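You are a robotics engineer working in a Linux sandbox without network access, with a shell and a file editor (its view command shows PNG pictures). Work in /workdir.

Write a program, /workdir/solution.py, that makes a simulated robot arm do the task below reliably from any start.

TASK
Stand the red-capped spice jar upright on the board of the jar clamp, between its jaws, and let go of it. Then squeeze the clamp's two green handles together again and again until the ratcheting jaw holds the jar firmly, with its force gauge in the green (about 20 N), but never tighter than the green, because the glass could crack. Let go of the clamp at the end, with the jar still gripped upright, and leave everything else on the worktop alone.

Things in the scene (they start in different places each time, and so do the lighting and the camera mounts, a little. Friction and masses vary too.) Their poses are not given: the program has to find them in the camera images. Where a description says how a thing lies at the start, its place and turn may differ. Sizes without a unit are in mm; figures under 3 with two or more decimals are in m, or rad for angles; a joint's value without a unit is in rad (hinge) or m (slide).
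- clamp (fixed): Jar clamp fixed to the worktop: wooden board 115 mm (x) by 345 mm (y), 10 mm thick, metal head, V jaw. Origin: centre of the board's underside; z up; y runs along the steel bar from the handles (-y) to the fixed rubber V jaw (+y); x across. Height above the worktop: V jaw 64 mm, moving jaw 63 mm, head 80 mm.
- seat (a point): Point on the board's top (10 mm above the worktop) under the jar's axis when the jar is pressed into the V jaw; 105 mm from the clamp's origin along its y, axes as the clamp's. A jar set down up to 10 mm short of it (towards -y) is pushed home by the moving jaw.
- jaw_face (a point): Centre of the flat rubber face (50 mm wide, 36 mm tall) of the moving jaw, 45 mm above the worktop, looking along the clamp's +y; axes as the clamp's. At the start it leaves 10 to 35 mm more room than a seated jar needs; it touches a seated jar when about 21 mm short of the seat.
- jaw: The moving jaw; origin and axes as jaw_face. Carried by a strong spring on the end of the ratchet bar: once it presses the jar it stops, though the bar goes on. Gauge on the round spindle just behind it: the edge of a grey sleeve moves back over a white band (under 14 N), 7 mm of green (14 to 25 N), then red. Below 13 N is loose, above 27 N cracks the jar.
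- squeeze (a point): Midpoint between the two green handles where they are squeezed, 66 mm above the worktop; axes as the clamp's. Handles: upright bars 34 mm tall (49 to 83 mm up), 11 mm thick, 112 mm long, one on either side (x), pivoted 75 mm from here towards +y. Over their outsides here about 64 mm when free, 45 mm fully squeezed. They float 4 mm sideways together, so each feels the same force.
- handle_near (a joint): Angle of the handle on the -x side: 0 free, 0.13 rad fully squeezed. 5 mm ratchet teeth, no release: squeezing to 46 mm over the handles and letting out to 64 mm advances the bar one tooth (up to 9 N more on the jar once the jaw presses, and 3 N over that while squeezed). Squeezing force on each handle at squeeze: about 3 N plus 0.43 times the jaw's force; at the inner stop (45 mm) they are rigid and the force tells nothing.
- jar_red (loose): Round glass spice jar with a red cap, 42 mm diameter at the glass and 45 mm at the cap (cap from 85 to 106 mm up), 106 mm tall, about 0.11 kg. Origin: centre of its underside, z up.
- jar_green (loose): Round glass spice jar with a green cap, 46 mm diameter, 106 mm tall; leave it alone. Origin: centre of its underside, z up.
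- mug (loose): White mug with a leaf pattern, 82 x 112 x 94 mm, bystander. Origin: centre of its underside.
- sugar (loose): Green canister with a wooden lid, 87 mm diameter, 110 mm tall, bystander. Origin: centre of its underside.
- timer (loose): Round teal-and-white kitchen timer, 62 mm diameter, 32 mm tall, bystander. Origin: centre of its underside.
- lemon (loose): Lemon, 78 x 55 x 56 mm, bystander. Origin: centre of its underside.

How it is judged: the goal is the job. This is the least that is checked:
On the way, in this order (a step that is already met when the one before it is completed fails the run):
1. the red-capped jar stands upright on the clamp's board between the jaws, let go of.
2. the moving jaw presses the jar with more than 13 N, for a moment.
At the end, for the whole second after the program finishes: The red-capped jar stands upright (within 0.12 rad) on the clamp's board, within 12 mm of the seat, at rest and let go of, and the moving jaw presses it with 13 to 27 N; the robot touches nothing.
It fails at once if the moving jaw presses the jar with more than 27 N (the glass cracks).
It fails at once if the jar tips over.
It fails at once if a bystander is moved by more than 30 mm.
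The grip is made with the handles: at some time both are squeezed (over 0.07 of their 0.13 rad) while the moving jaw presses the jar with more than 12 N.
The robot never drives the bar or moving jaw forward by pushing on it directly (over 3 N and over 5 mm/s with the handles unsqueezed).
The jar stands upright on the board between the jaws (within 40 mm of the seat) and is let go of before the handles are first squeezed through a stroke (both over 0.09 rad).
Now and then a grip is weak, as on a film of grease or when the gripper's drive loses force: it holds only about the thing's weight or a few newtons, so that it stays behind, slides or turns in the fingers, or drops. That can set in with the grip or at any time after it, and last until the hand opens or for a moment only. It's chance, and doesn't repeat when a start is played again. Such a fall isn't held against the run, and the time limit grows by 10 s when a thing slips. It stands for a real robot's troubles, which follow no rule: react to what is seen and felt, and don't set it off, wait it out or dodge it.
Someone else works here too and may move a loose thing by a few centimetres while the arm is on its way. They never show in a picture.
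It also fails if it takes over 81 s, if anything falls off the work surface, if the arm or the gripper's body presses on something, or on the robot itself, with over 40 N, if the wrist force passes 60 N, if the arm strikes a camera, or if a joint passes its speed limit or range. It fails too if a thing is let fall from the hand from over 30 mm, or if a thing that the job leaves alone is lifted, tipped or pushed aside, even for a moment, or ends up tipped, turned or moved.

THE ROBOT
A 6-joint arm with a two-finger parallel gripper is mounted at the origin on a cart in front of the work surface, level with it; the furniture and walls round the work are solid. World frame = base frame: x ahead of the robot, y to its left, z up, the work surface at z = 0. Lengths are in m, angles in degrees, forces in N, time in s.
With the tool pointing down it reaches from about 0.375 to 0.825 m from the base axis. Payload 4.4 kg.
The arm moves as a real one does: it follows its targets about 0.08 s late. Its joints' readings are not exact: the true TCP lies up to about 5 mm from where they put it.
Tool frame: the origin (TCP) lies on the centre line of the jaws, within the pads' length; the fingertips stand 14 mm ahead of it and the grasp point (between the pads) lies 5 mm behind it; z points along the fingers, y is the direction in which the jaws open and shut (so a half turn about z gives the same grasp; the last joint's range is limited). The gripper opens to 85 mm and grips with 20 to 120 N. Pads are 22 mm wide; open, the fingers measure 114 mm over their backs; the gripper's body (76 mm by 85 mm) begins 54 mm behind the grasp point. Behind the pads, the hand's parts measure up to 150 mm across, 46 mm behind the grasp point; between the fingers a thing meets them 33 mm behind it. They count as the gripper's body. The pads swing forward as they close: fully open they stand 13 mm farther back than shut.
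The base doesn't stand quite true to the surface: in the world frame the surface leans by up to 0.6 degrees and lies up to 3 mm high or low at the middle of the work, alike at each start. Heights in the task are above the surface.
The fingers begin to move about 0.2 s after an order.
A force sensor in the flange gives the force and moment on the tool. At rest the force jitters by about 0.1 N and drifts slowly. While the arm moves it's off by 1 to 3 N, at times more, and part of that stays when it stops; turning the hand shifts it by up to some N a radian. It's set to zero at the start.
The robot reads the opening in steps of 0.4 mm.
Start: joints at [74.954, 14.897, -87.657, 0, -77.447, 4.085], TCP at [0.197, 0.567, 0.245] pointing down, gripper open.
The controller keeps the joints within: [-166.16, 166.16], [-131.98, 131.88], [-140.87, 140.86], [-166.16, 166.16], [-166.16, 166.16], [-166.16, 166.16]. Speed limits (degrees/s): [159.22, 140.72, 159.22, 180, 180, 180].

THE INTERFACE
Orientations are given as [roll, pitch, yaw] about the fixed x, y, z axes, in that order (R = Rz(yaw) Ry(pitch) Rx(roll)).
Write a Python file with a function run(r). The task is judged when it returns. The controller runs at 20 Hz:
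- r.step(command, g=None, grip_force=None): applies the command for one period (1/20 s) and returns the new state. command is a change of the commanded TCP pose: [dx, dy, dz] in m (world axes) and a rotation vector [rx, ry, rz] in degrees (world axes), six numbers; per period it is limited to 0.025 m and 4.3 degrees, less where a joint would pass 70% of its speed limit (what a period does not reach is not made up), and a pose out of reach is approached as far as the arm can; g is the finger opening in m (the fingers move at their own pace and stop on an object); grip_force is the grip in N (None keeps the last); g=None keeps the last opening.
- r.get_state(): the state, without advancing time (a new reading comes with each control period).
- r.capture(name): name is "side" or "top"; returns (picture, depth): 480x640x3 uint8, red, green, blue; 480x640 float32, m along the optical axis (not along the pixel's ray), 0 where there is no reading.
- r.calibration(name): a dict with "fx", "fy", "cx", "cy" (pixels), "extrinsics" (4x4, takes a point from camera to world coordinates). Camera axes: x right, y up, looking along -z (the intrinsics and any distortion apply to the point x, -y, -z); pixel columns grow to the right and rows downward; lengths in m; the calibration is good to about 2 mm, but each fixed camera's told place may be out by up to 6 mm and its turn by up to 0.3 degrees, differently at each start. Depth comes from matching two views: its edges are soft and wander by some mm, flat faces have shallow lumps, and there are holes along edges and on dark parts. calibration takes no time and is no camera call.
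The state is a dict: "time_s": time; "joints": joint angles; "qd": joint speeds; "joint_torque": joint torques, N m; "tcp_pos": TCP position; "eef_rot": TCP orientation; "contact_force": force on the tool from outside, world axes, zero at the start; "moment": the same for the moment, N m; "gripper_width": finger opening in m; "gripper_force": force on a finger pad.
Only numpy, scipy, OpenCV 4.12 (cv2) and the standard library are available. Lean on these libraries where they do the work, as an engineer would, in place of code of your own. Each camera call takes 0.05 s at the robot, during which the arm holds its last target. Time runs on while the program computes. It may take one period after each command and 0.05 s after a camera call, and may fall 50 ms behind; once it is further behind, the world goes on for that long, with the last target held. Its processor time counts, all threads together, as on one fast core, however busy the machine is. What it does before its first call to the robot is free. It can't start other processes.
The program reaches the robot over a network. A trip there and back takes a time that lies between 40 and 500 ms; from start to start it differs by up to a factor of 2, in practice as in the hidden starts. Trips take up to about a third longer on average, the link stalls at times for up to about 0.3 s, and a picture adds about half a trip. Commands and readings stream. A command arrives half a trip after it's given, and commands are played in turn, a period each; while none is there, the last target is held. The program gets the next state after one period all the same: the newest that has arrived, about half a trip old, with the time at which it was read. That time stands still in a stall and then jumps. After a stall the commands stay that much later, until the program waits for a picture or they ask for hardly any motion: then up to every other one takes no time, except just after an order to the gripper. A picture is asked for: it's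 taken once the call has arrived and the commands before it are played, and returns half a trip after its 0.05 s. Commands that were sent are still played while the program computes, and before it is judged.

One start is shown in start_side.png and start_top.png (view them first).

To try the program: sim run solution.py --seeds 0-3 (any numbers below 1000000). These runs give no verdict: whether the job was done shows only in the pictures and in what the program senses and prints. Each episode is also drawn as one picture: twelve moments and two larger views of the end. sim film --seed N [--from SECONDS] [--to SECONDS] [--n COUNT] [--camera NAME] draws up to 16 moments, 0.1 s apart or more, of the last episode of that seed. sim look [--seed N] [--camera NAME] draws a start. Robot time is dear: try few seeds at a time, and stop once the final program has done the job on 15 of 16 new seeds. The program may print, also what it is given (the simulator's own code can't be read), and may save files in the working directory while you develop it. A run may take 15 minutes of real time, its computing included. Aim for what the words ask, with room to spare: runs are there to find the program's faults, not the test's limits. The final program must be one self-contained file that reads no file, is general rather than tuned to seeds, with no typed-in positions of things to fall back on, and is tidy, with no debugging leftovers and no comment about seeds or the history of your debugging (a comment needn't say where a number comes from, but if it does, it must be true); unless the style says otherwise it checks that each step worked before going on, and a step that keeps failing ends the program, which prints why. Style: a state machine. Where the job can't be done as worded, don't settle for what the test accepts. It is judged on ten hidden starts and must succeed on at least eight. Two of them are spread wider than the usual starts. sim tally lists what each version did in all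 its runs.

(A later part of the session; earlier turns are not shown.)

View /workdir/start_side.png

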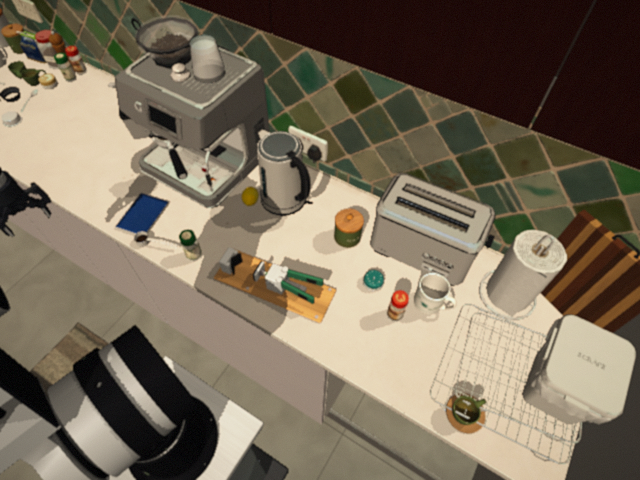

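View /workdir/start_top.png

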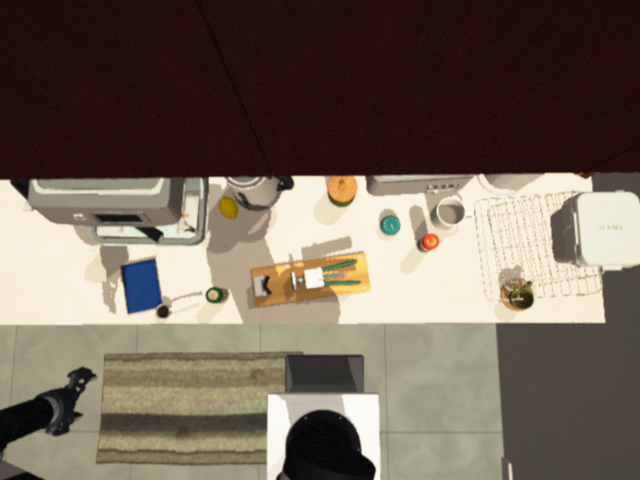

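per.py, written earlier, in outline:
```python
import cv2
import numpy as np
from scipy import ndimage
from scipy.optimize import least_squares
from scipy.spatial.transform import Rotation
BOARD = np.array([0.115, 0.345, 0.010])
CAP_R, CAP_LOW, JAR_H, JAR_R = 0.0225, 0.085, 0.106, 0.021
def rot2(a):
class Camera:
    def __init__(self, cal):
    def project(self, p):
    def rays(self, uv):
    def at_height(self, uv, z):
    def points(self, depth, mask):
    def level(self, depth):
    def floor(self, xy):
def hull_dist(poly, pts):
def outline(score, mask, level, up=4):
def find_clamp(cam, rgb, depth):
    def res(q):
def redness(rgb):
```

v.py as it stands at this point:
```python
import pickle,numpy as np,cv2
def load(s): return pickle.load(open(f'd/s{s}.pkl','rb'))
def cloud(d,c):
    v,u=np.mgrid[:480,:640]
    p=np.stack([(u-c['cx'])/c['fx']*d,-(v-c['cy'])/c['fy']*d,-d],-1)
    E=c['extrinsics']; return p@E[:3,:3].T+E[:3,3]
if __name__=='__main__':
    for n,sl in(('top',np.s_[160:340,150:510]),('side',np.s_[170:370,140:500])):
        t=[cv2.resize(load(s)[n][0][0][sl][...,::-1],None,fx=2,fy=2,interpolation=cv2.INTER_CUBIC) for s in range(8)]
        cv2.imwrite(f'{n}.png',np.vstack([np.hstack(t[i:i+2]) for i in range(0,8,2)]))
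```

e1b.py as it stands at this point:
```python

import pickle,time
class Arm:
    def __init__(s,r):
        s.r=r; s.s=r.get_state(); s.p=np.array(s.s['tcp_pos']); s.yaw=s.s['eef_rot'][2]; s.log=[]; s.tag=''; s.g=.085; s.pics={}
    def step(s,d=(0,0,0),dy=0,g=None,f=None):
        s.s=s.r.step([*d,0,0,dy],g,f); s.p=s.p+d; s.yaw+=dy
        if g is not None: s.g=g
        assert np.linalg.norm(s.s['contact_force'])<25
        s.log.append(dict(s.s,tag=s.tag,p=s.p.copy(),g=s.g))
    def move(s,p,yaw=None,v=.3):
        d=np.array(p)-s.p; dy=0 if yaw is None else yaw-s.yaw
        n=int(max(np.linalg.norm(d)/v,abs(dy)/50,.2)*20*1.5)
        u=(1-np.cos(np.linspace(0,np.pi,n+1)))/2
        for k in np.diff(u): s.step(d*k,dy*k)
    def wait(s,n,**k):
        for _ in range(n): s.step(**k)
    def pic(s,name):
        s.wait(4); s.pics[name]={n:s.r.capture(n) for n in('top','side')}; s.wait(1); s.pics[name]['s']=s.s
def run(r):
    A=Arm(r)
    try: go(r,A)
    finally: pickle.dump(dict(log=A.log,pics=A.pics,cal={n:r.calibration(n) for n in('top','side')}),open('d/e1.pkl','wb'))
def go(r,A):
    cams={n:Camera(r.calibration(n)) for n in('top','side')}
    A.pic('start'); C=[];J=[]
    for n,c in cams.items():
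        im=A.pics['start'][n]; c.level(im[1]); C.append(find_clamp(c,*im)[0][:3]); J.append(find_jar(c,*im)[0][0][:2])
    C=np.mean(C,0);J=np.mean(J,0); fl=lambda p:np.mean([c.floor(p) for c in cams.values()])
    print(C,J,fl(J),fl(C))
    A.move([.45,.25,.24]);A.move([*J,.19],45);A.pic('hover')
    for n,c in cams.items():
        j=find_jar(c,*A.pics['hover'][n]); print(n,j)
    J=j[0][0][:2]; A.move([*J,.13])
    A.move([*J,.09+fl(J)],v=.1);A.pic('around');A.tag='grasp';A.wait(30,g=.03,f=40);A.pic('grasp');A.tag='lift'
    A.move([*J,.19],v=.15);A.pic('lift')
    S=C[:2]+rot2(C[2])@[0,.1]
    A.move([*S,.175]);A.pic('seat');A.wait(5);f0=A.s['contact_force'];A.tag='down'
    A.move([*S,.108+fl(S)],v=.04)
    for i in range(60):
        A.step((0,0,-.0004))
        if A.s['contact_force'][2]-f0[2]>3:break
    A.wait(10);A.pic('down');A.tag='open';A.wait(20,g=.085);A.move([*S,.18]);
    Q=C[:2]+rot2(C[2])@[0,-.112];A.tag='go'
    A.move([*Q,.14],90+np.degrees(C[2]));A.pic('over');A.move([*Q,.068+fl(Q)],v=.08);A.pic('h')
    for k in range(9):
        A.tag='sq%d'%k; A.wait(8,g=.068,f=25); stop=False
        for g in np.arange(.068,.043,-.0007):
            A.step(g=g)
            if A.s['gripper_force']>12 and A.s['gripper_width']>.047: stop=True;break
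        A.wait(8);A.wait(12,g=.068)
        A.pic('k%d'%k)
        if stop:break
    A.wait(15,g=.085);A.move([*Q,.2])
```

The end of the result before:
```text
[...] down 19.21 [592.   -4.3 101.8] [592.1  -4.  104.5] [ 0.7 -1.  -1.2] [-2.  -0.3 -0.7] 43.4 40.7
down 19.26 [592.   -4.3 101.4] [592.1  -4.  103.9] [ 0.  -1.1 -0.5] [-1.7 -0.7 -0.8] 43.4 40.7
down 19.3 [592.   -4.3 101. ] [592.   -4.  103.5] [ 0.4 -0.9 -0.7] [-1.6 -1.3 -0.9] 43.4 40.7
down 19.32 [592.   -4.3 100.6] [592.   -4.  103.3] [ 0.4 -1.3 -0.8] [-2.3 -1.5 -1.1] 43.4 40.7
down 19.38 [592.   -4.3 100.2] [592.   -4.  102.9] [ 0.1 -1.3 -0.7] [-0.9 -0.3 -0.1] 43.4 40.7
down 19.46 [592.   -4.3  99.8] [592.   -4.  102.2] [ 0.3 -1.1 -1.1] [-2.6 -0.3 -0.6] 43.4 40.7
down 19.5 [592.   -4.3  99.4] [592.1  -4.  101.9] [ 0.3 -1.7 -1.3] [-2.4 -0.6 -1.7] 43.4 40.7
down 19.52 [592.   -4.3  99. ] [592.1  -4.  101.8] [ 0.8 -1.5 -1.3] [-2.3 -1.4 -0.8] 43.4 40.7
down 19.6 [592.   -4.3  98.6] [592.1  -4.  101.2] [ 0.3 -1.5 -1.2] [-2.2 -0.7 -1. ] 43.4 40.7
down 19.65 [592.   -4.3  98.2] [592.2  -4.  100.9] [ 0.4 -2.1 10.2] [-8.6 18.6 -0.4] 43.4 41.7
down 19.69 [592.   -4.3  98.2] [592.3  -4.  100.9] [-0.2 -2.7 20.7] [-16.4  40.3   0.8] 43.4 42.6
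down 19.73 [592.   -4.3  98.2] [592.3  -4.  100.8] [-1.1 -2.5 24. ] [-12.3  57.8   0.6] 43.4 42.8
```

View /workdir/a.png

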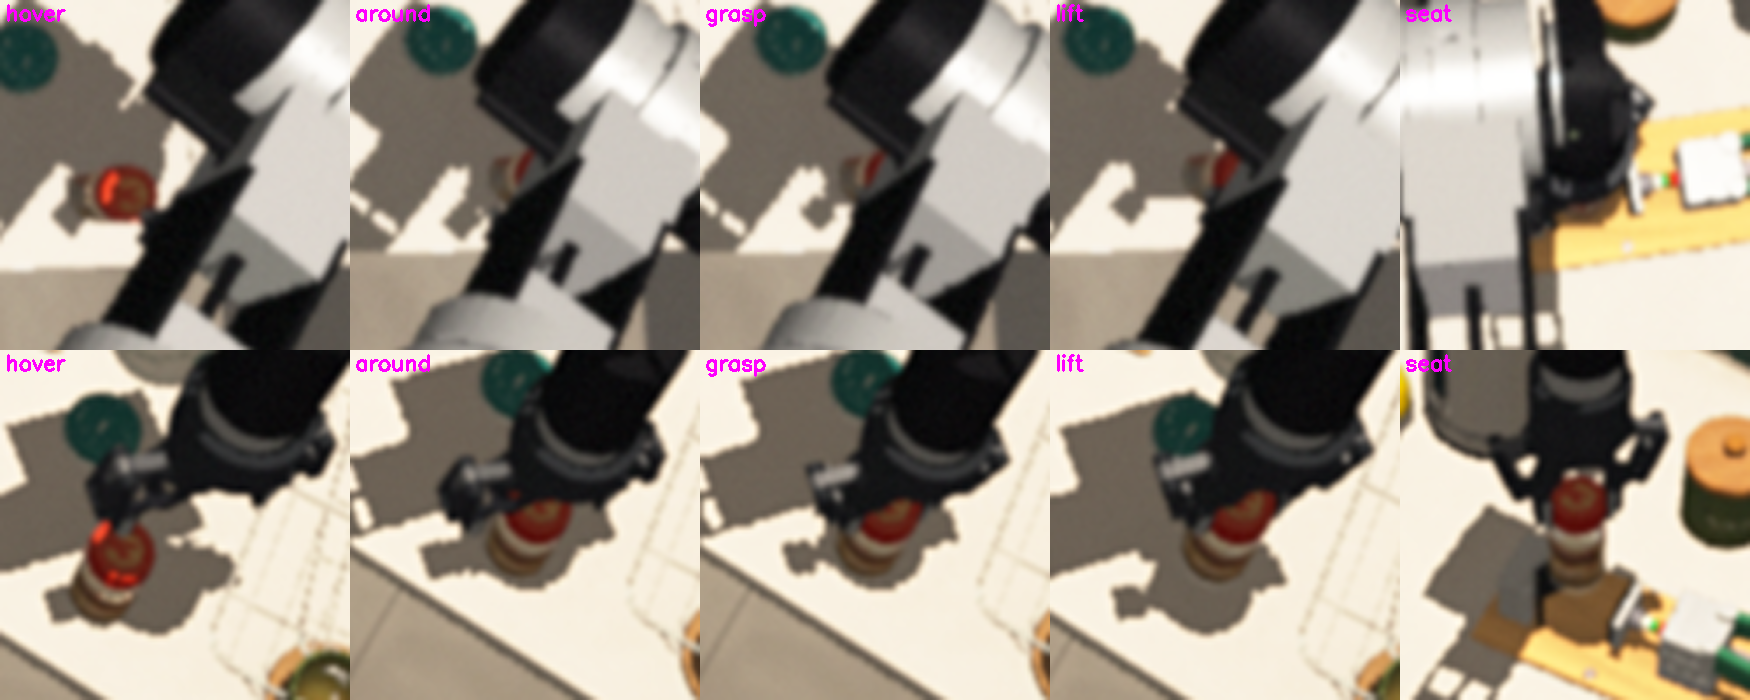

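```bash
cd /workdir; python3 - <<'E'
s=open('e1b.py').read()
s=s.replace("A.step((0,0,-.0004))","A.step((0,0,-.0002))").replace("range(60)","range(80)").replace("A.wait(10);A.pic('down')","A.step((0,0,.001));A.wait(4)").replace("<25\n","<40\n")
s=s.replace("A.pic('around');","A.wait(6);").replace("A.wait(30,g=.03,f=40);A.pic('grasp')","A.wait(18,g=.03,f=40)").replace(";A.pic('lift')","").replace("A.pic('k%d'%k)","k>2 and A.pic('k%d'%k)").replace("A.wait(8,g=.068,f=25)","A.wait(8 if k==0 else 1,g=.068,f=25)")
s=s.replace("A.move([*Q,.2])","A.move([*Q,.2]);A.move([*(Q+[-.03,-.15]),.2]);A.pic('end')")
open('e1b.py','w').write(s)
E
cat per.py e1b.py > e1.py; sim run e1.py --seeds 3; cat > pl.py <<'E'
import pickle,numpy as np,sys
np.set_printoptions(precision=1,suppress=True,linewidth=200)
D=pickle.load(open('/workdir/d/e1.pkl','rb'))
L=D['log'];print(D['pics'].keys())
for k in range(10):
    S=[l for l in L if l['tag']=='sq%d'%k][:66]
    if S: print(k,S[0]['time_s'],S[35]['contact_force'],' '.join('%.0f>%.1f:%.1f'%(l['g']*1e3,l['gripper_width']*1e3,l['gripper_force']) for l in S),'\n')
E
python3 pl.py
```

```text
seed 3: ran (59.51 s, 0.19 s of it while the program computed)
  peaks (forces smoothed over 0.04 s; joint_speed as a share of its limit): {'wrist_N': 26.33, 'joint_speed': 0.4}; upsets: ['jar_red was moved 25 mm at 5.0 s']
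  printed:
    [ 0.6051191  -0.10340573  0.13167613] [ 0.42431267 -0.41839016] 0.003072565260174651 -0.0008488156917769297
    top [(array([ 0.41247602, -0.39818261, -0.68096461]), np.float64(0.9108910891089109), np.int32(126), np.float64(0.10271308531621781))]
    side [(array([ 0.41206938, -0.39509305, -0.4170629 ]), np.float64(0.6771653543307087), np.int32(195), np.float64(0.10144945803392455))]
seed 3 drawn, picture: /workdir/pics/film_13_3.png
1 run
dict_keys(['start', 'hover', 'seat', 'over', 'h', 'k3', 'k4', 'k5', 'k6', 'k7', 'k8', 'end'])
0 23.9583 [ 0.8 -1.4  5.1] 68>85.0:0.0 68>85.0:0.0 68>85.0:0.0 68>85.0:0.0 68>85.0:0.0 68>85.0:0.0 68>85.0:0.0 68>83.4:0.0 68>76.2:0.0 67>70.5:1.6 67>68.2:1.5 66>68.2:1.6 65>68.2:1.6 64>68.2:1.6 64>68.2:1.6 63>68.2:1.6 62>68.2:1.6 62>67.1:2.8 61>66.3:2.6 60>65.9:2.4 60>65.2:2.4 59>64.8:2.4 58>63.6:2.8 57>63.2:2.3 57>62.5:2.3 56>61.3:2.8 55>61.0:2.8 55>60.2:2.8 54>59.4:2.9 53>58.7:2.6 53>57.9:2.6 52>57.5:2.4 51>56.8:2.5 50>56.0:2.4 50>55.6:2.5 49>54.5:3.0 48>53.7:3.0 48>53.0:3.0 47>52.2:3.0 46>51.8:2.7 46>51.1:3.0 45>50.7:2.6 44>49.9:2.5 43>48.8:3.0 43>48.8:2.6 43>48.0:2.8 43>46.9:3.6 43>46.1:3.7 43>45.3:4.1 43>45.0:3.5 43>44.2:4.3 43>43.8:8.2 68>43.8:8.1 68>43.8:8.0 68>43.8:8.0 68>43.8:8.0 68>43.8:8.0 68>43.8:8.0 68>43.8:8.0 68>43.8:8.0 68>51.8:1.0 68>55.6:0.0 68>62.9:0.0 68>67.8:0.4 

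1 27.175 [ 0.4 -3.6  3.5] 68>67.8:0.9 68>67.8:0.9 67>67.8:0.9 67>67.8:0.9 66>67.8:0.9 65>67.8:0.9 64>67.8:0.9 64>67.8:0.9 63>67.8:0.9 62>67.8:0.9 62>67.4:1.1 61>66.7:2.1 60>65.5:2.8 60>65.2:2.4 59>64.4:2.4 58>63.6:2.8 57>62.9:2.4 57>62.1:2.4 56>61.3:2.4 55>61.0:2.9 55>60.2:2.9 54>59.4:2.9 53>58.7:2.9 53>57.9:2.9 52>57.1:2.9 51>56.4:3.0 50>56.0:3.0 50>54.9:2.7 49>54.9:2.6 48>54.1:2.5 48>53.3:2.6 47>52.2:1.3 46>51.8:2.8 46>51.1:3.0 45>50.3:3.0 44>49.5:2.7 43>48.8:2.7 43>48.8:2.8 43>48.0:2.8 43>47.2:3.0 43>46.5:3.1 43>45.3:3.5 43>45.0:3.4 43>44.2:6.5 43>43.8:8.2 68>43.8:8.1 68>43.8:8.0 68>43.8:8.0 68>43.8:8.0 68>43.8:8.0 68>43.8:8.0 68>43.8:8.0 68>45.0:0.6 68>48.4:1.1 68>56.8:0.0 68>64.0:0.0 68>67.4:0.2 

2 30.025 [-0.1 -4.3  4.6] 68>67.8:0.9 68>67.8:0.9 67>67.8:0.9 67>67.8:0.9 66>67.8:0.9 65>67.8:0.9 64>67.8:0.9 64>67.8:0.9 63>67.8:0.9 62>67.8:0.9 62>66.7:1.9 61>66.3:2.7 60>65.9:2.4 60>64.8:2.4 59>64.4:2.4 58>64.0:2.4 57>62.9:2.4 57>62.5:2.4 56>61.7:2.5 55>61.0:2.9 55>60.2:2.8 54>59.4:2.9 53>58.7:2.9 53>58.3:2.5 52>57.9:2.6 51>56.8:2.5 50>56.4:2.6 50>55.6:2.7 49>54.5:2.9 48>53.7:2.6 48>53.0:2.7 47>52.2:2.8 46>51.8:2.8 46>51.4:2.6 45>50.3:3.1 44>49.5:3.2 43>48.8:3.2 43>48.8:2.8 43>48.0:2.8 43>47.2:3.2 43>46.5:3.3 43>45.3:4.2 43>45.0:3.5 43>44.2:6.6 43>43.8:8.2 68>43.8:8.1 68>43.8:8.1 68>43.8:8.1 68>43.8:8.1 68>43.8:8.1 68>43.8:8.1 68>43.8:8.1 68>45.0:0.5 68>50.7:1.0 68>59.4:0.2 68>64.0:0.0 68>67.8:0.3 

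3 32.8333 [ 0.4 -3.   3.3] 68>67.8:1.1 68>67.8:0.9 67>67.8:0.9 67>67.8:0.9 66>67.8:0.9 65>67.8:0.9 64>67.8:0.9 64>67.8:0.9 63>67.8:0.9 62>67.8:0.9 62>66.7:1.9 61>66.3:2.7 60>65.5:2.4 60>64.8:2.4 59>64.4:2.4 58>64.0:2.4 57>62.9:2.9 57>62.1:2.4 56>61.3:2.4 55>61.0:2.4 55>60.6:2.4 54>59.8:2.4 53>59.1:2.4 53>58.3:2.5 52>57.5:2.5 51>56.8:3.1 50>56.4:2.7 50>55.6:2.5 49>54.9:2.7 48>54.1:2.7 48>53.3:2.8 47>52.6:2.6 46>51.8:2.8 46>50.7:2.8 45>50.7:2.7 44>49.9:2.7 43>49.1:2.7 43>48.0:2.9 43>47.2:3.2 43>47.2:3.2 43>46.5:3.3 43>45.3:4.2 43>44.6:4.3 43>43.8:7.9 43>43.8:8.8 68>43.8:8.7 68>43.8:8.7 68>43.8:8.6 68>43.8:8.6 68>43.8:8.6 68>43.8:8.6 68>43.8:8.6 68>45.0:1.4 68>50.7:1.0 68>57.9:0.0 68>65.2:0.0 68>67.8:0.7 68>67.8:0.3 68>67.8:0.2 68>67.8:0.2 68>67.8:0.2 68>67.8:0.2 

4 36.5333 [-0.6 -1.8  7.3] 68>67.8:0.2 68>67.8:0.2 67>67.8:0.2 67>67.8:0.2 66>67.8:0.2 65>67.8:0.2 64>67.8:0.2 64>67.8:0.2 63>67.8:0.2 62>67.8:0.2 62>67.8:0.2 61>67.8:0.2 60>65.5:1.8 60>64.8:2.3 59>64.0:2.3 58>64.0:2.4 57>64.0:2.4 57>64.0:2.0 56>63.2:2.3 55>62.5:2.5 55>61.7:2.4 54>61.0:2.4 53>60.6:2.4 53>59.8:2.4 52>59.1:2.4 51>58.3:3.0 50>57.5:3.1 50>56.8:3.4 49>56.4:3.5 48>55.6:3.7 48>54.9:3.9 47>54.1:3.9 46>53.3:4.0 46>52.6:4.1 45>52.2:3.2 44>51.4:4.4 43>50.7:4.4 43>49.9:4.7 43>49.5:4.8 43>48.4:4.7 43>48.0:5.0 43>47.2:5.6 43>46.5:6.1 43>46.5:5.9 43>45.0:7.1 68>44.6:8.1 68>44.2:9.8 68>43.8:10.7 68>43.8:10.5 68>43.8:10.5 68>43.8:10.5 68>43.8:10.5 68>43.8:10.5 68>43.8:10.5 68>43.8:10.5 68>48.4:3.0 68>53.3:0.1 68>62.9:0.2 68>67.8:0.4 68>67.8:0.4 68>67.8:0.4 68>67.8:0.4 

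5 40.2667 [-1.4 -5.  13. ] 68>67.8:0.4 68>67.8:0.4 67>67.8:0.4 67>67.8:0.4 66>67.8:0.4 65>67.8:0.4 64>67.8:0.4 64>67.8:0.4 63>67.8:0.4 62>67.4:1.5 62>66.7:2.6 61>65.9:3.7 60>65.2:4.6 60>64.8:3.8 59>64.0:4.5 58>63.2:4.5 57>62.5:4.7 57>62.1:5.0 56>61.3:5.2 55>61.0:5.5 55>59.8:5.3 54>59.4:5.6 53>59.1:5.5 53>58.3:5.5 52>57.1:6.0 51>56.4:6.1 50>55.6:6.2 50>55.2:6.5 49>54.5:6.7 48>53.7:6.8 48>53.3:6.6 47>53.0:6.5 46>52.2:6.8 46>51.1:7.2 45>50.3:6.5 44>49.5:7.6 43>49.1:7.2 43>48.8:7.3 43>48.0:7.6 43>47.2:8.3 43>46.1:9.5 43>45.3:10.1 43>44.6:10.7 43>44.2:12.8 43>43.8:13.2 68>43.8:13.0 68>43.8:12.9 68>43.8:12.9 68>43.8:12.9 68>43.8:12.9 68>43.8:12.9 68>43.8:12.9 68>44.2:9.1 68>52.2:2.0 68>59.4:0.0 68>64.4:0.0 68>67.8:0.2 68>67.8:0.2 68>67.8:0.2 68>67.8:0.2 68>67.8:0.2 68>67.8:0.2 

6 43.925 [-1.1 -9.6  6.9] 68>67.8:0.2 68>67.8:0.2 67>67.8:0.2 67>67.8:0.2 66>67.8:0.2 65>67.8:0.2 64>67.8:0.2 64>67.8:0.2 63>67.8:0.2 62>67.4:0.5 62>66.7:0.6 61>66.7:0.6 60>65.9:0.9 60>64.8:1.1 59>64.0:1.0 58>63.2:1.0 57>62.5:1.0 57>61.7:1.0 56>61.0:1.0 55>60.6:1.0 55>59.8:1.1 54>59.1:1.1 53>58.3:1.0 53>58.3:1.1 52>57.5:1.1 51>56.4:1.1 50>55.6:1.2 50>54.9:1.2 49>54.1:1.2 48>53.3:1.6 48>53.0:2.5 47>52.6:2.7 46>51.4:4.7 46>50.7:5.6 45>50.3:6.6 44>49.5:7.5 43>49.1:7.7 43>48.4:7.9 43>48.0:7.8 43>46.5:8.9 43>46.1:9.4 43>45.7:10.4 43>45.0:10.6 43>44.2:12.9 43>43.8:13.1 68>43.8:13.0 68>43.8:13.0 68>43.8:13.0 68>43.8:13.0 68>43.8:13.0 68>43.8:13.0 68>43.8:13.0 68>44.2:9.2 68>53.3:0.3 68>60.6:0.0 68>66.7:0.0 68>67.8:0.3 68>67.8:0.3 68>67.8:0.3 68>67.8:0.3 68>67.8:0.3 68>67.8:0.3 

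7 47.7 [-0.4 -9.   7.4] 68>67.8:0.3 68>67.8:0.3 67>67.8:0.3 67>67.8:0.3 66>67.8:0.3 65>67.8:0.3 64>67.8:0.3 64>67.8:0.3 63>67.8:0.3 62>67.8:0.4 62>66.7:0.8 61>66.3:0.9 60>65.5:1.0 60>65.2:1.1 59>64.0:1.0 58>63.2:1.0 57>62.5:0.9 57>62.1:1.0 56>61.0:1.1 55>60.6:1.0 55>59.8:1.1 54>59.1:1.0 53>58.3:1.0 53>57.5:1.1 52>57.5:1.2 51>56.4:1.2 50>55.6:1.1 50>54.9:1.1 49>54.1:1.1 48>53.7:1.2 48>53.0:2.2 47>52.6:2.7 46>51.8:3.7 46>51.4:4.7 45>50.7:5.8 44>49.9:6.9 43>49.1:7.3 43>48.8:7.6 43>47.2:8.5 43>47.2:8.4 43>46.5:8.9 43>45.3:10.2 43>44.6:10.8 43>44.2:13.0 43>43.8:13.5 68>43.8:13.1 68>43.8:13.1 68>43.8:13.1 68>43.8:13.1 68>43.8:13.1 68>43.8:13.1 68>43.8:13.1 68>45.3:8.1 68>51.1:4.5 68>57.1:0.0 68>59.4:0.0 68>66.7:0.0 68>67.8:0.5 68>67.8:0.5 68>67.8:0.5 68>67.8:0.5 68>67.8:0.5 

8 51.3667 [ -1.1 -10.1   7.7] 68>67.8:0.5 68>67.8:0.5 67>67.8:0.5 67>67.8:0.5 66>67.8:0.5 65>67.8:0.5 64>67.8:0.5 64>67.8:0.5 63>67.8:0.5 62>67.4:0.7 62>66.7:0.9 61>65.9:0.8 60>65.5:1.1 60>64.8:1.0 59>64.4:1.0 58>63.2:1.0 57>62.5:0.9 57>62.1:0.9 56>61.7:1.1 55>60.6:1.1 55>59.8:1.0 54>59.1:1.1 53>58.3:1.0 53>58.3:1.1 52>57.5:1.1 51>56.8:1.2 50>56.0:1.2 50>54.9:1.1 49>54.1:1.2 48>53.3:1.5 48>53.0:2.6 47>52.2:3.6 46>51.8:4.3 46>51.1:5.4 45>50.3:6.6 44>49.5:7.7 43>48.8:7.5 43>48.0:7.8 43>47.2:8.5 43>46.9:8.8 43>46.1:9.5 43>45.3:10.2 43>44.6:11.1 43>44.2:13.0 43>43.8:13.4 68>43.8:13.1 68>43.8:13.1 68>43.8:13.1 68>43.8:13.1 68>43.8:13.1 68>43.8:13.1 68>43.8:13.1 68>43.8:13.1 68>51.1:4.5 68>58.3:0.0 68>64.4:0.1 68>67.8:0.3 68>67.8:0.4 68>67.8:0.5 68>67.8:0.5 68>67.8:0.5 68>67.8:0.5 85>67.8:0.5 85>67.8:0.5 85>67.8:0.5 85>67.8:0.5
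```

```bash
cd /workdir; cat > g.py <<'E'
import pickle,sys
from per import *
D=pickle.load(open('d/e1.pkl','rb'))
rows=[]
for n,names in (('top',['start','end']),('side',['start','h','k3','k4','k5','end'])):
    cam=Camera(D['cal'][n]); im=D['pics']['start'][n]; cam.level(im[1]); C=find_clamp(cam,*im)[0]
    y,x=np.mgrid[.16:-.18:-.00025,-.03:.03:.00025]
    xy=np.stack([x.T,y.T],-1)@rot2(C[2]).T+C[:2]
    uv=cam.project(np.dstack([xy,cam.floor(xy)+.05])).astype(np.float32)
    for k in names:
        a=cv2.remap(D['pics'][k][n][0],uv[...,0],uv[...,1],cv2.INTER_CUBIC)[30:-30,:,::-1].copy(); cv2.putText(a,n+k,(5,20),0,.7,(255,0,255),2); rows.append(a)
cv2.imwrite('a.png',np.vstack(rows))
E
python3 g.py; sim film --seed 3 --camera foo
```

View /workdir/a.png

View /workdir/pics/film_13_3.png

```text
refused: cameras: side, top
```

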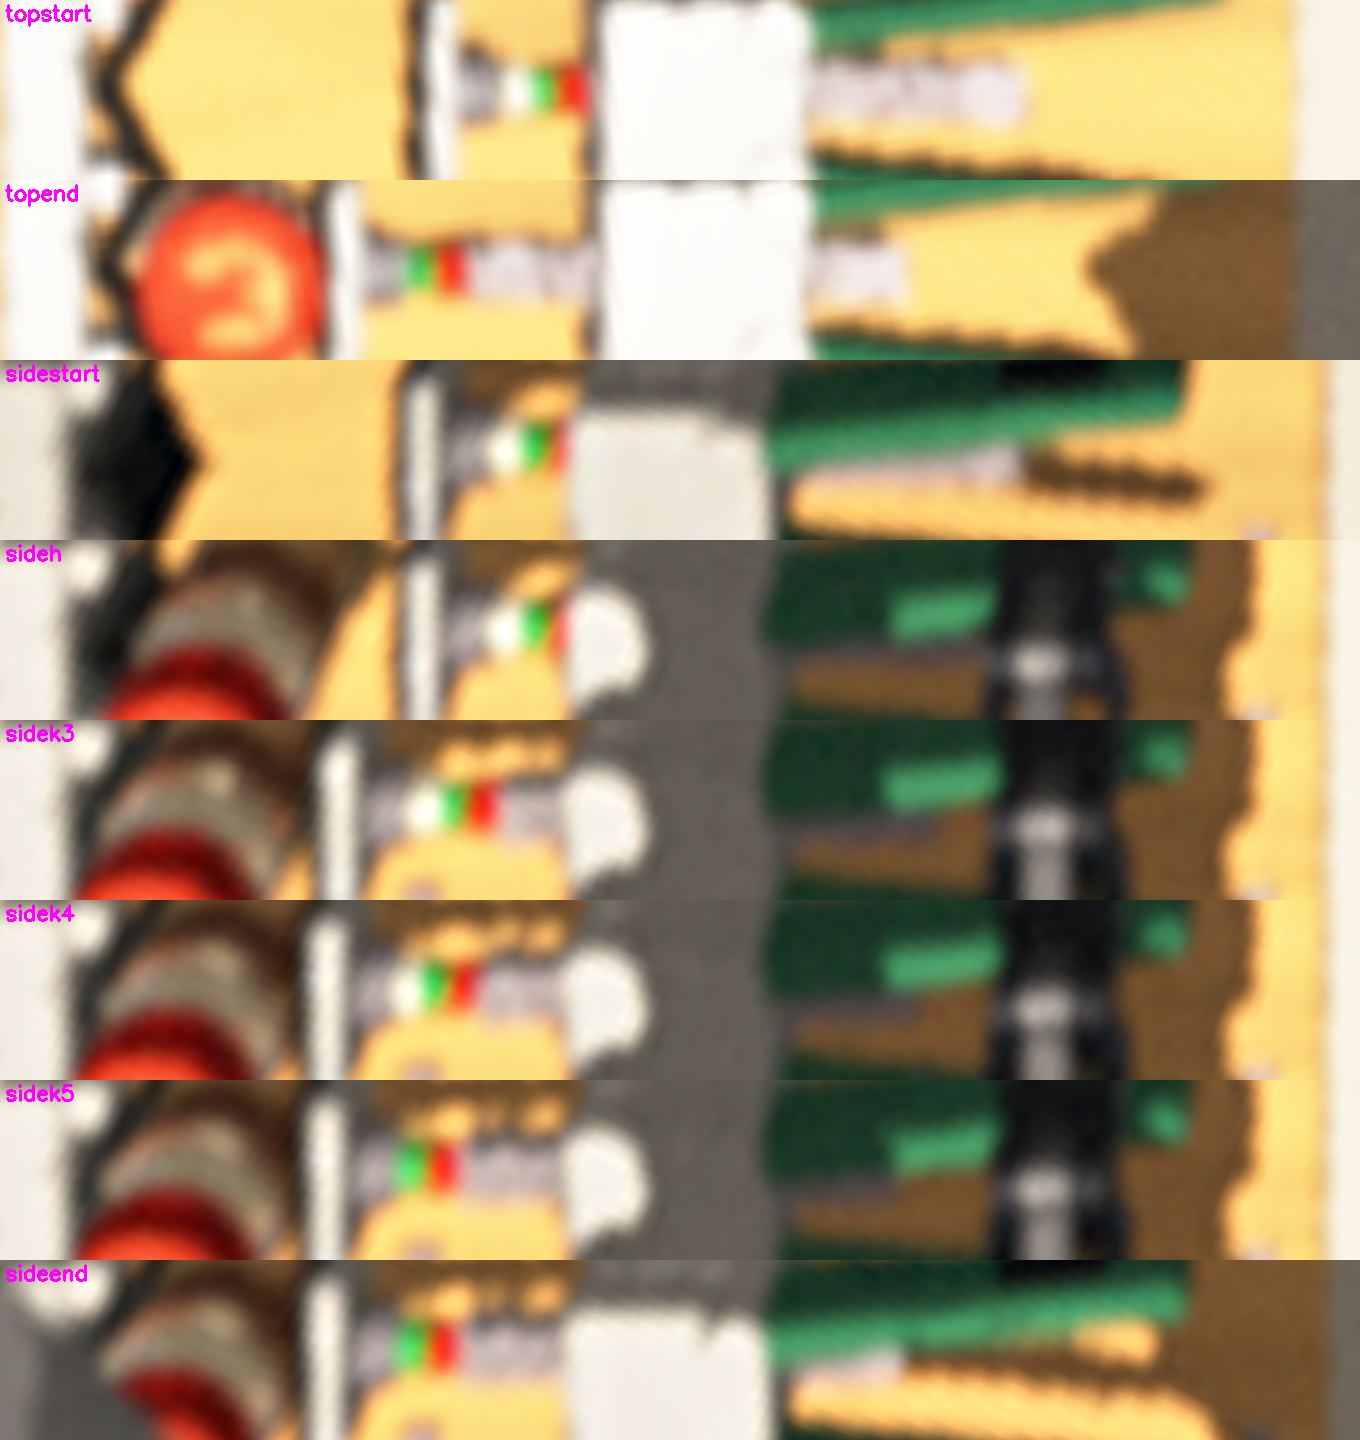

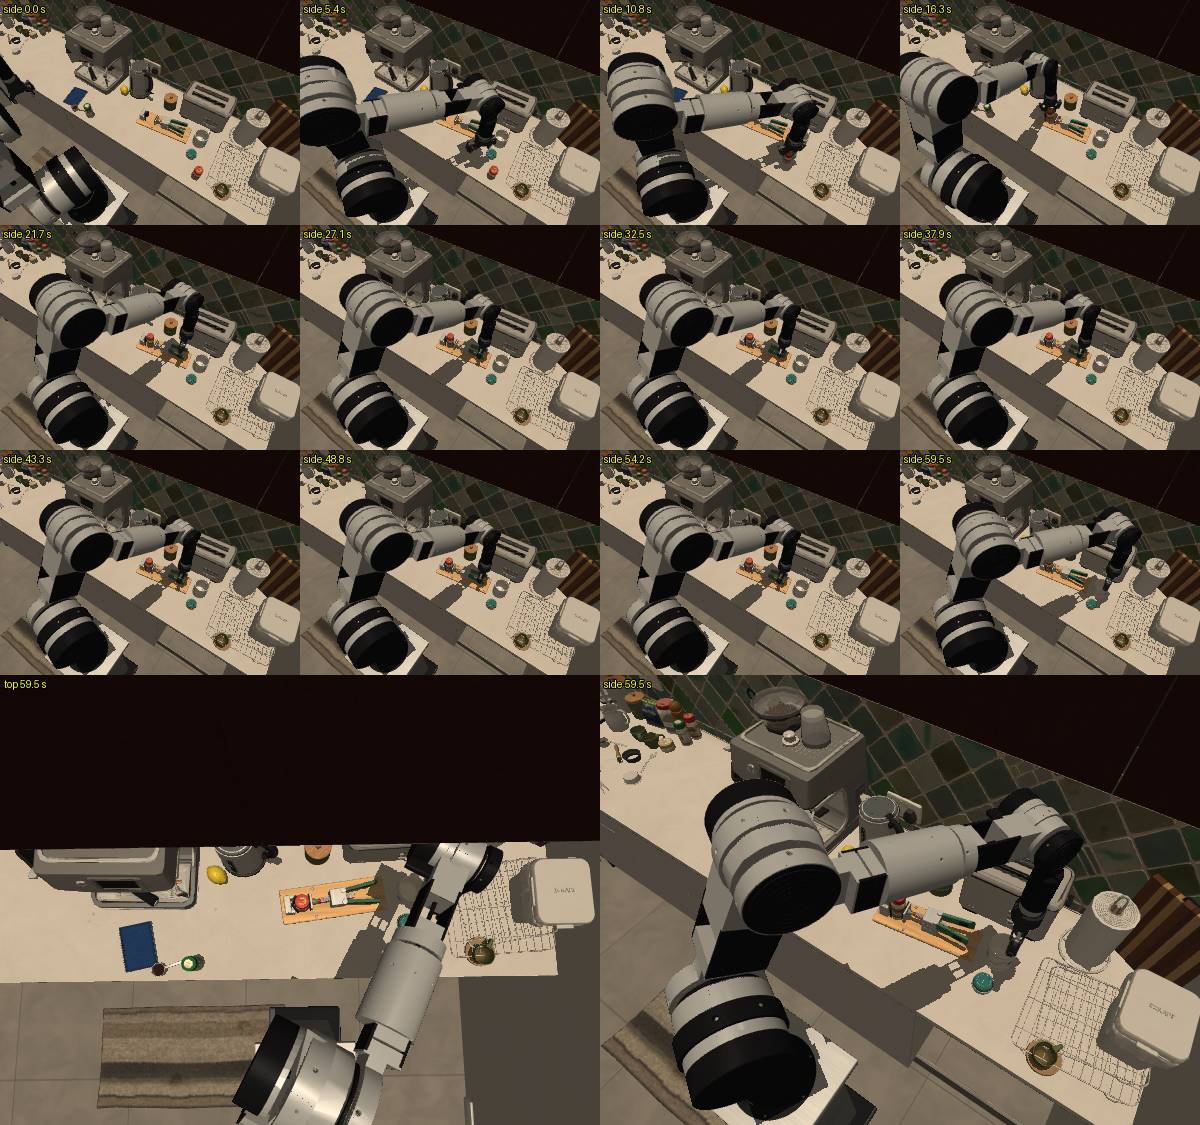

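```bash
cd /workdir; python3 - <<'E'
import pickle,numpy as np
from per import *
np.set_printoptions(precision=1,suppress=True,linewidth=200)
D=pickle.load(open('/workdir/d/e1.pkl','rb'))
L=D['log']
i0=[i for i,l in enumerate(L) if l['tag']=='open'][0]
for l in L[i0-12:i0+14]: print(l['tag'],round(l['time_s'],2),l['p']*1e3,l['tcp_pos']*1e3,l['contact_force'],l['moment']*100,round(l['gripper_width']*1e3,1),round(l['gripper_force'],1))
for t in dict.fromkeys(l['tag'] for l in L): print(t,max(np.linalg.norm(l['contact_force']) for l in L if l['tag']==t))
for l in [l for l in L if l['tag']=='sq5'][::2]: print(l['contact_force'],l['moment']*100,round(l['gripper_width']*1e3,1),round(l['gripper_force'],1))
from v import load,cloud
D=load(0);H=np.zeros((350,700))
for n in('top','side'):
    im,d=D[n][0];P=cloud(d,D[n+'_c'])[d>0];P=P[(P[:,2]<.6)&(P[:,0]>.3)&(P[:,0]<.999)&(abs(P[:,1])<.699)]
    np.maximum.at(H,(((1-P[:,0])*500).astype(int),((.7-P[:,1])*500).astype(int)),P[:,2])
H=cv2.dilate(H,np.ones((2,2)))
a=cv2.resize(cv2.applyColorMap((H/.4*255).clip(0,255).astype(np.uint8),cv2.COLORMAP_TURBO),None,fx=2,fy=2,interpolation=0)
a[::100]=255;a[:,::100]=255
cv2.imwrite('a.png',a)
E
```

View /workdir/a.png

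```text
down 17.4 [592.   -4.3  99.8] [592.1  -4.3 101.8] [-0.2 -0.5 -1.3] [-0.6 -1.4 -0.4] 43.4 40.7
down 17.45 [592.   -4.3  99.6] [592.1  -4.3 101.6] [ 0.4 -0.6 -1.1] [-1.3 -0.9 -0.6] 43.4 40.7
down 17.48 [592.   -4.3  99.4] [592.1  -4.3 101.5] [ 0.2 -0.8 -0.9] [-1.4 -1.1 -0.6] 43.4 40.7
down 17.57 [592.   -4.3  99.2] [592.1  -4.3 101.1] [ 0.4 -0.4 -1.2] [-1.6 -0.5 -0.2] 43.4 40.7
down 17.58 [592.   -4.3  99. ] [592.1  -4.3 101.1] [ 0.3 -0.6 -1.2] [-1.  -1.4 -0.7] 43.4 40.7
down 17.62 [592.   -4.3  98.8] [592.1  -4.3 100.9] [ 0.2 -1.  -1.1] [-1.1 -0.6 -0.4] 43.4 40.7
down 17.7 [592.   -4.3  98.6] [592.2  -4.3 100.8] [ 0.3 -1.1 10. ] [-5.4 21.1 -0.3] 43.4 41.7
down 17.76 [592.   -4.3  99.6] [592.3  -4.3 100.8] [-0.1 -0.9 12.2] [ 1.8 37.   1. ] 43.4 41.8
down 17.81 [592.   -4.3  99.6] [592.3  -4.3 100.8] [-1.2 -0.6 12.5] [ 9.9 50.9  0.1] 43.4 41.8
down 17.87 [592.   -4.3  99.6] [592.4  -4.3 100.8] [-1.9 -0.6 14.9] [16.4 68.3  1.6] 43.4 42.0
down 17.91 [592.   -4.3  99.6] [592.4  -4.3 100.7] [-2.4 -0.7 17.9] [17.7 80.7  1.4] 43.4 42.3
down 17.97 [592.   -4.3  99.6] [592.5  -4.3 100.7] [-2.6 -1.1 23.2] [19.2 97.8  1. ] 43.4 42.7
open 18.02 [592.   -4.3  99.6] [592.5  -4.3 100.7] [-3.4 -1.2 26.1] [ 19.6 110.5   1.7] 43.4 42.9
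open 18.05 [592.   -4.3  99.6] [592.5  -4.3 100.7] [-3.3 -1.  25.8] [ 19.5 110.4   1.6] 43.4 42.9
open 18.11 [592.   -4.3  99.6] [592.5  -4.3 100.7] [-3.5 -1.3 26. ] [ 19.3 110.3   1.9] 43.4 42.9
open 18.15 [592.   -4.3  99.6] [592.6  -4.3 100.7] [-3.2 -1.1 26.2] [ 19.7 110.2   1. ] 43.4 42.9
open 18.21 [592.   -4.3  99.6] [592.5  -4.3 100.7] [-3.1 -0.8 26.1] [ 19.1 110.9   1.5] 43.4 42.9
open 18.26 [592.   -4.3  99.6] [592.5  -4.3 100.7] [-3.2 -0.9 25.9] [ 19.8 110.6   1.6] 43.4 42.9
open 18.3 [592.   -4.3  99.6] [592.5  -4.3 100.7] [-3.1 -0.8 25.6] [ 18.7 110.4   1.6] 43.4 42.9
open 18.37 [592.   -4.3  99.6] [592.4  -4.3 100.4] [-0.1 -0.8 -0.8] [-3.3  4.  -1.7] 46.9 0.0
open 18.4 [592.   -4.3  99.6] [592.4  -4.3 100.5] [ 0.3 -0.9 -0.2] [-1.2 -1.  -0.9] 51.8 0.0
open 18.45 [592.   -4.3  99.6] [592.4  -4.3 100.4] [ 0.7 -0.8 -0.5] [-2.6 -0.4 -0.9] 59.1 0.0
open 18.5 [592.   -4.3  99.6] [592.4  -4.3 100.4] [ 0.7 -1.1 -0.3] [-2.2 -1.4 -0.9] 66.3 0.0
open 18.56 [592.   -4.3  99.6] [592.4  -4.3 100.4] [ 0.8 -1.  -0.5] [-1.9 -1.  -1. ] 74.3 0.0
open 18.62 [592.   -4.3  99.6] [592.4  -4.3 100.3] [ 0.9 -0.9 -0.2] [-2.1 -1.5 -0.2] 81.9 0.0
open 18.66 [592.   -4.3  99.6] [592.4  -4.3 100.3] [ 0.8 -1.1 -0.4] [-1.7 -0.8 -1.5] 85.0 0.0
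 3.371269404558726
grasp 15.047263120596357
lift 14.998025527513763
down 23.34804708067505
open 26.443899454721745
go 3.4674067045884263
sq0 8.56222113958198
sq1 8.533270246508208
sq2 9.03678629831712
sq3 8.860029623599916
sq4 17.03426696778123
sq5 21.569407792629026
sq6 17.8256981108718
sq7 20.981348352739076
sq8 21.071741924120918
[-0.7  0.5 -0.5] [0.6 2.3 2.8] 67.8 0.4
[-0.5  0.3 -0.5] [0.4 3.4 3. ] 67.8 0.4
[-0.6  0.4 -0.5] [0.7 1.9 2.9] 67.8 0.4
[-1.   0.3 -0.4] [0.7 2.1 2.5] 67.8 0.4
[-0.8  0.5 -0.3] [0.7 2.5 2.8] 67.8 0.4
[-1.  -3.4  1.7] [-73.5   6.1   6.1] 66.7 2.6
[-0.6 -5.9  4.2] [-119.9   -1.3    2.9] 65.2 4.6
[-0.7 -5.5  4.9] [-110.9   -1.9    1.6] 64.0 4.5
[-1.2 -6.1  6.1] [-128.2   -1.7    3. ] 62.5 4.7
[-0.1 -8.4  7.2] [-168.    -5.2    4.5] 61.3 5.2
[-1.  -6.8  7.9] [-136.9   -0.3    3.4] 59.8 5.3
[-0.7 -8.5  8.7] [-167.5   -2.8    4.7] 59.1 5.5
[-0.5 -8.3  9.5] [-163.7   -0.     4.3] 57.1 6.0
[-0.3 -7.6 10.7] [-159.4    1.1    4.5] 55.6 6.2
[-0.8 -8.7 11.2] [-172.3    2.     4.4] 54.5 6.7
[-0.7 -7.9 11.7] [-154.4    4.3    4.8] 53.3 6.6
[-0.7 -7.4 12.7] [-149.8    6.     4.8] 52.2 6.8
[-1.2 -3.7 11.8] [-82.6   9.8   1.2] 50.3 6.5
[-1.4 -5.3 13.2] [-106.1   10.7    3.2] 49.1 7.2
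[-1.2 -6.4 14.6] [-125.4   10.7    3.9] 48.0 7.6
[-0.3 -8.3 17.8] [-131.7   -3.8   -5.2] 46.1 9.5
[-1.  -7.5 20.2] [-118.     4.2   -0.3] 44.6 10.7
[-0.3 -4.1 20.6] [-53.2  -3.1  -5.8] 43.8 13.2
[-0.2 -3.9 20.8] [-51.9  -3.7  -6.8] 43.8 12.9
[-0.1 -3.9 21. ] [-52.1  -3.5  -6. ] 43.8 12.9
[ 0.  -3.8 20.7] [-51.8  -3.   -6. ] 43.8 12.9
[-0.5 -1.8 18.8] [-23.1   3.5  -4.9] 44.2 9.1
[-0.8  0.5 -0.8] [-0.1 -0.3  0.3] 59.4 0.0
[-0.6  0.1 -1.4] [ 2.6 -4.2  0.8] 67.8 0.2
[-0.6  0.2 -1.3] [ 3.9 -4.4  1.4] 67.8 0.2
[-0.3  0.3 -1. ] [ 3.6 -4.   1.8] 67.8 0.2
```

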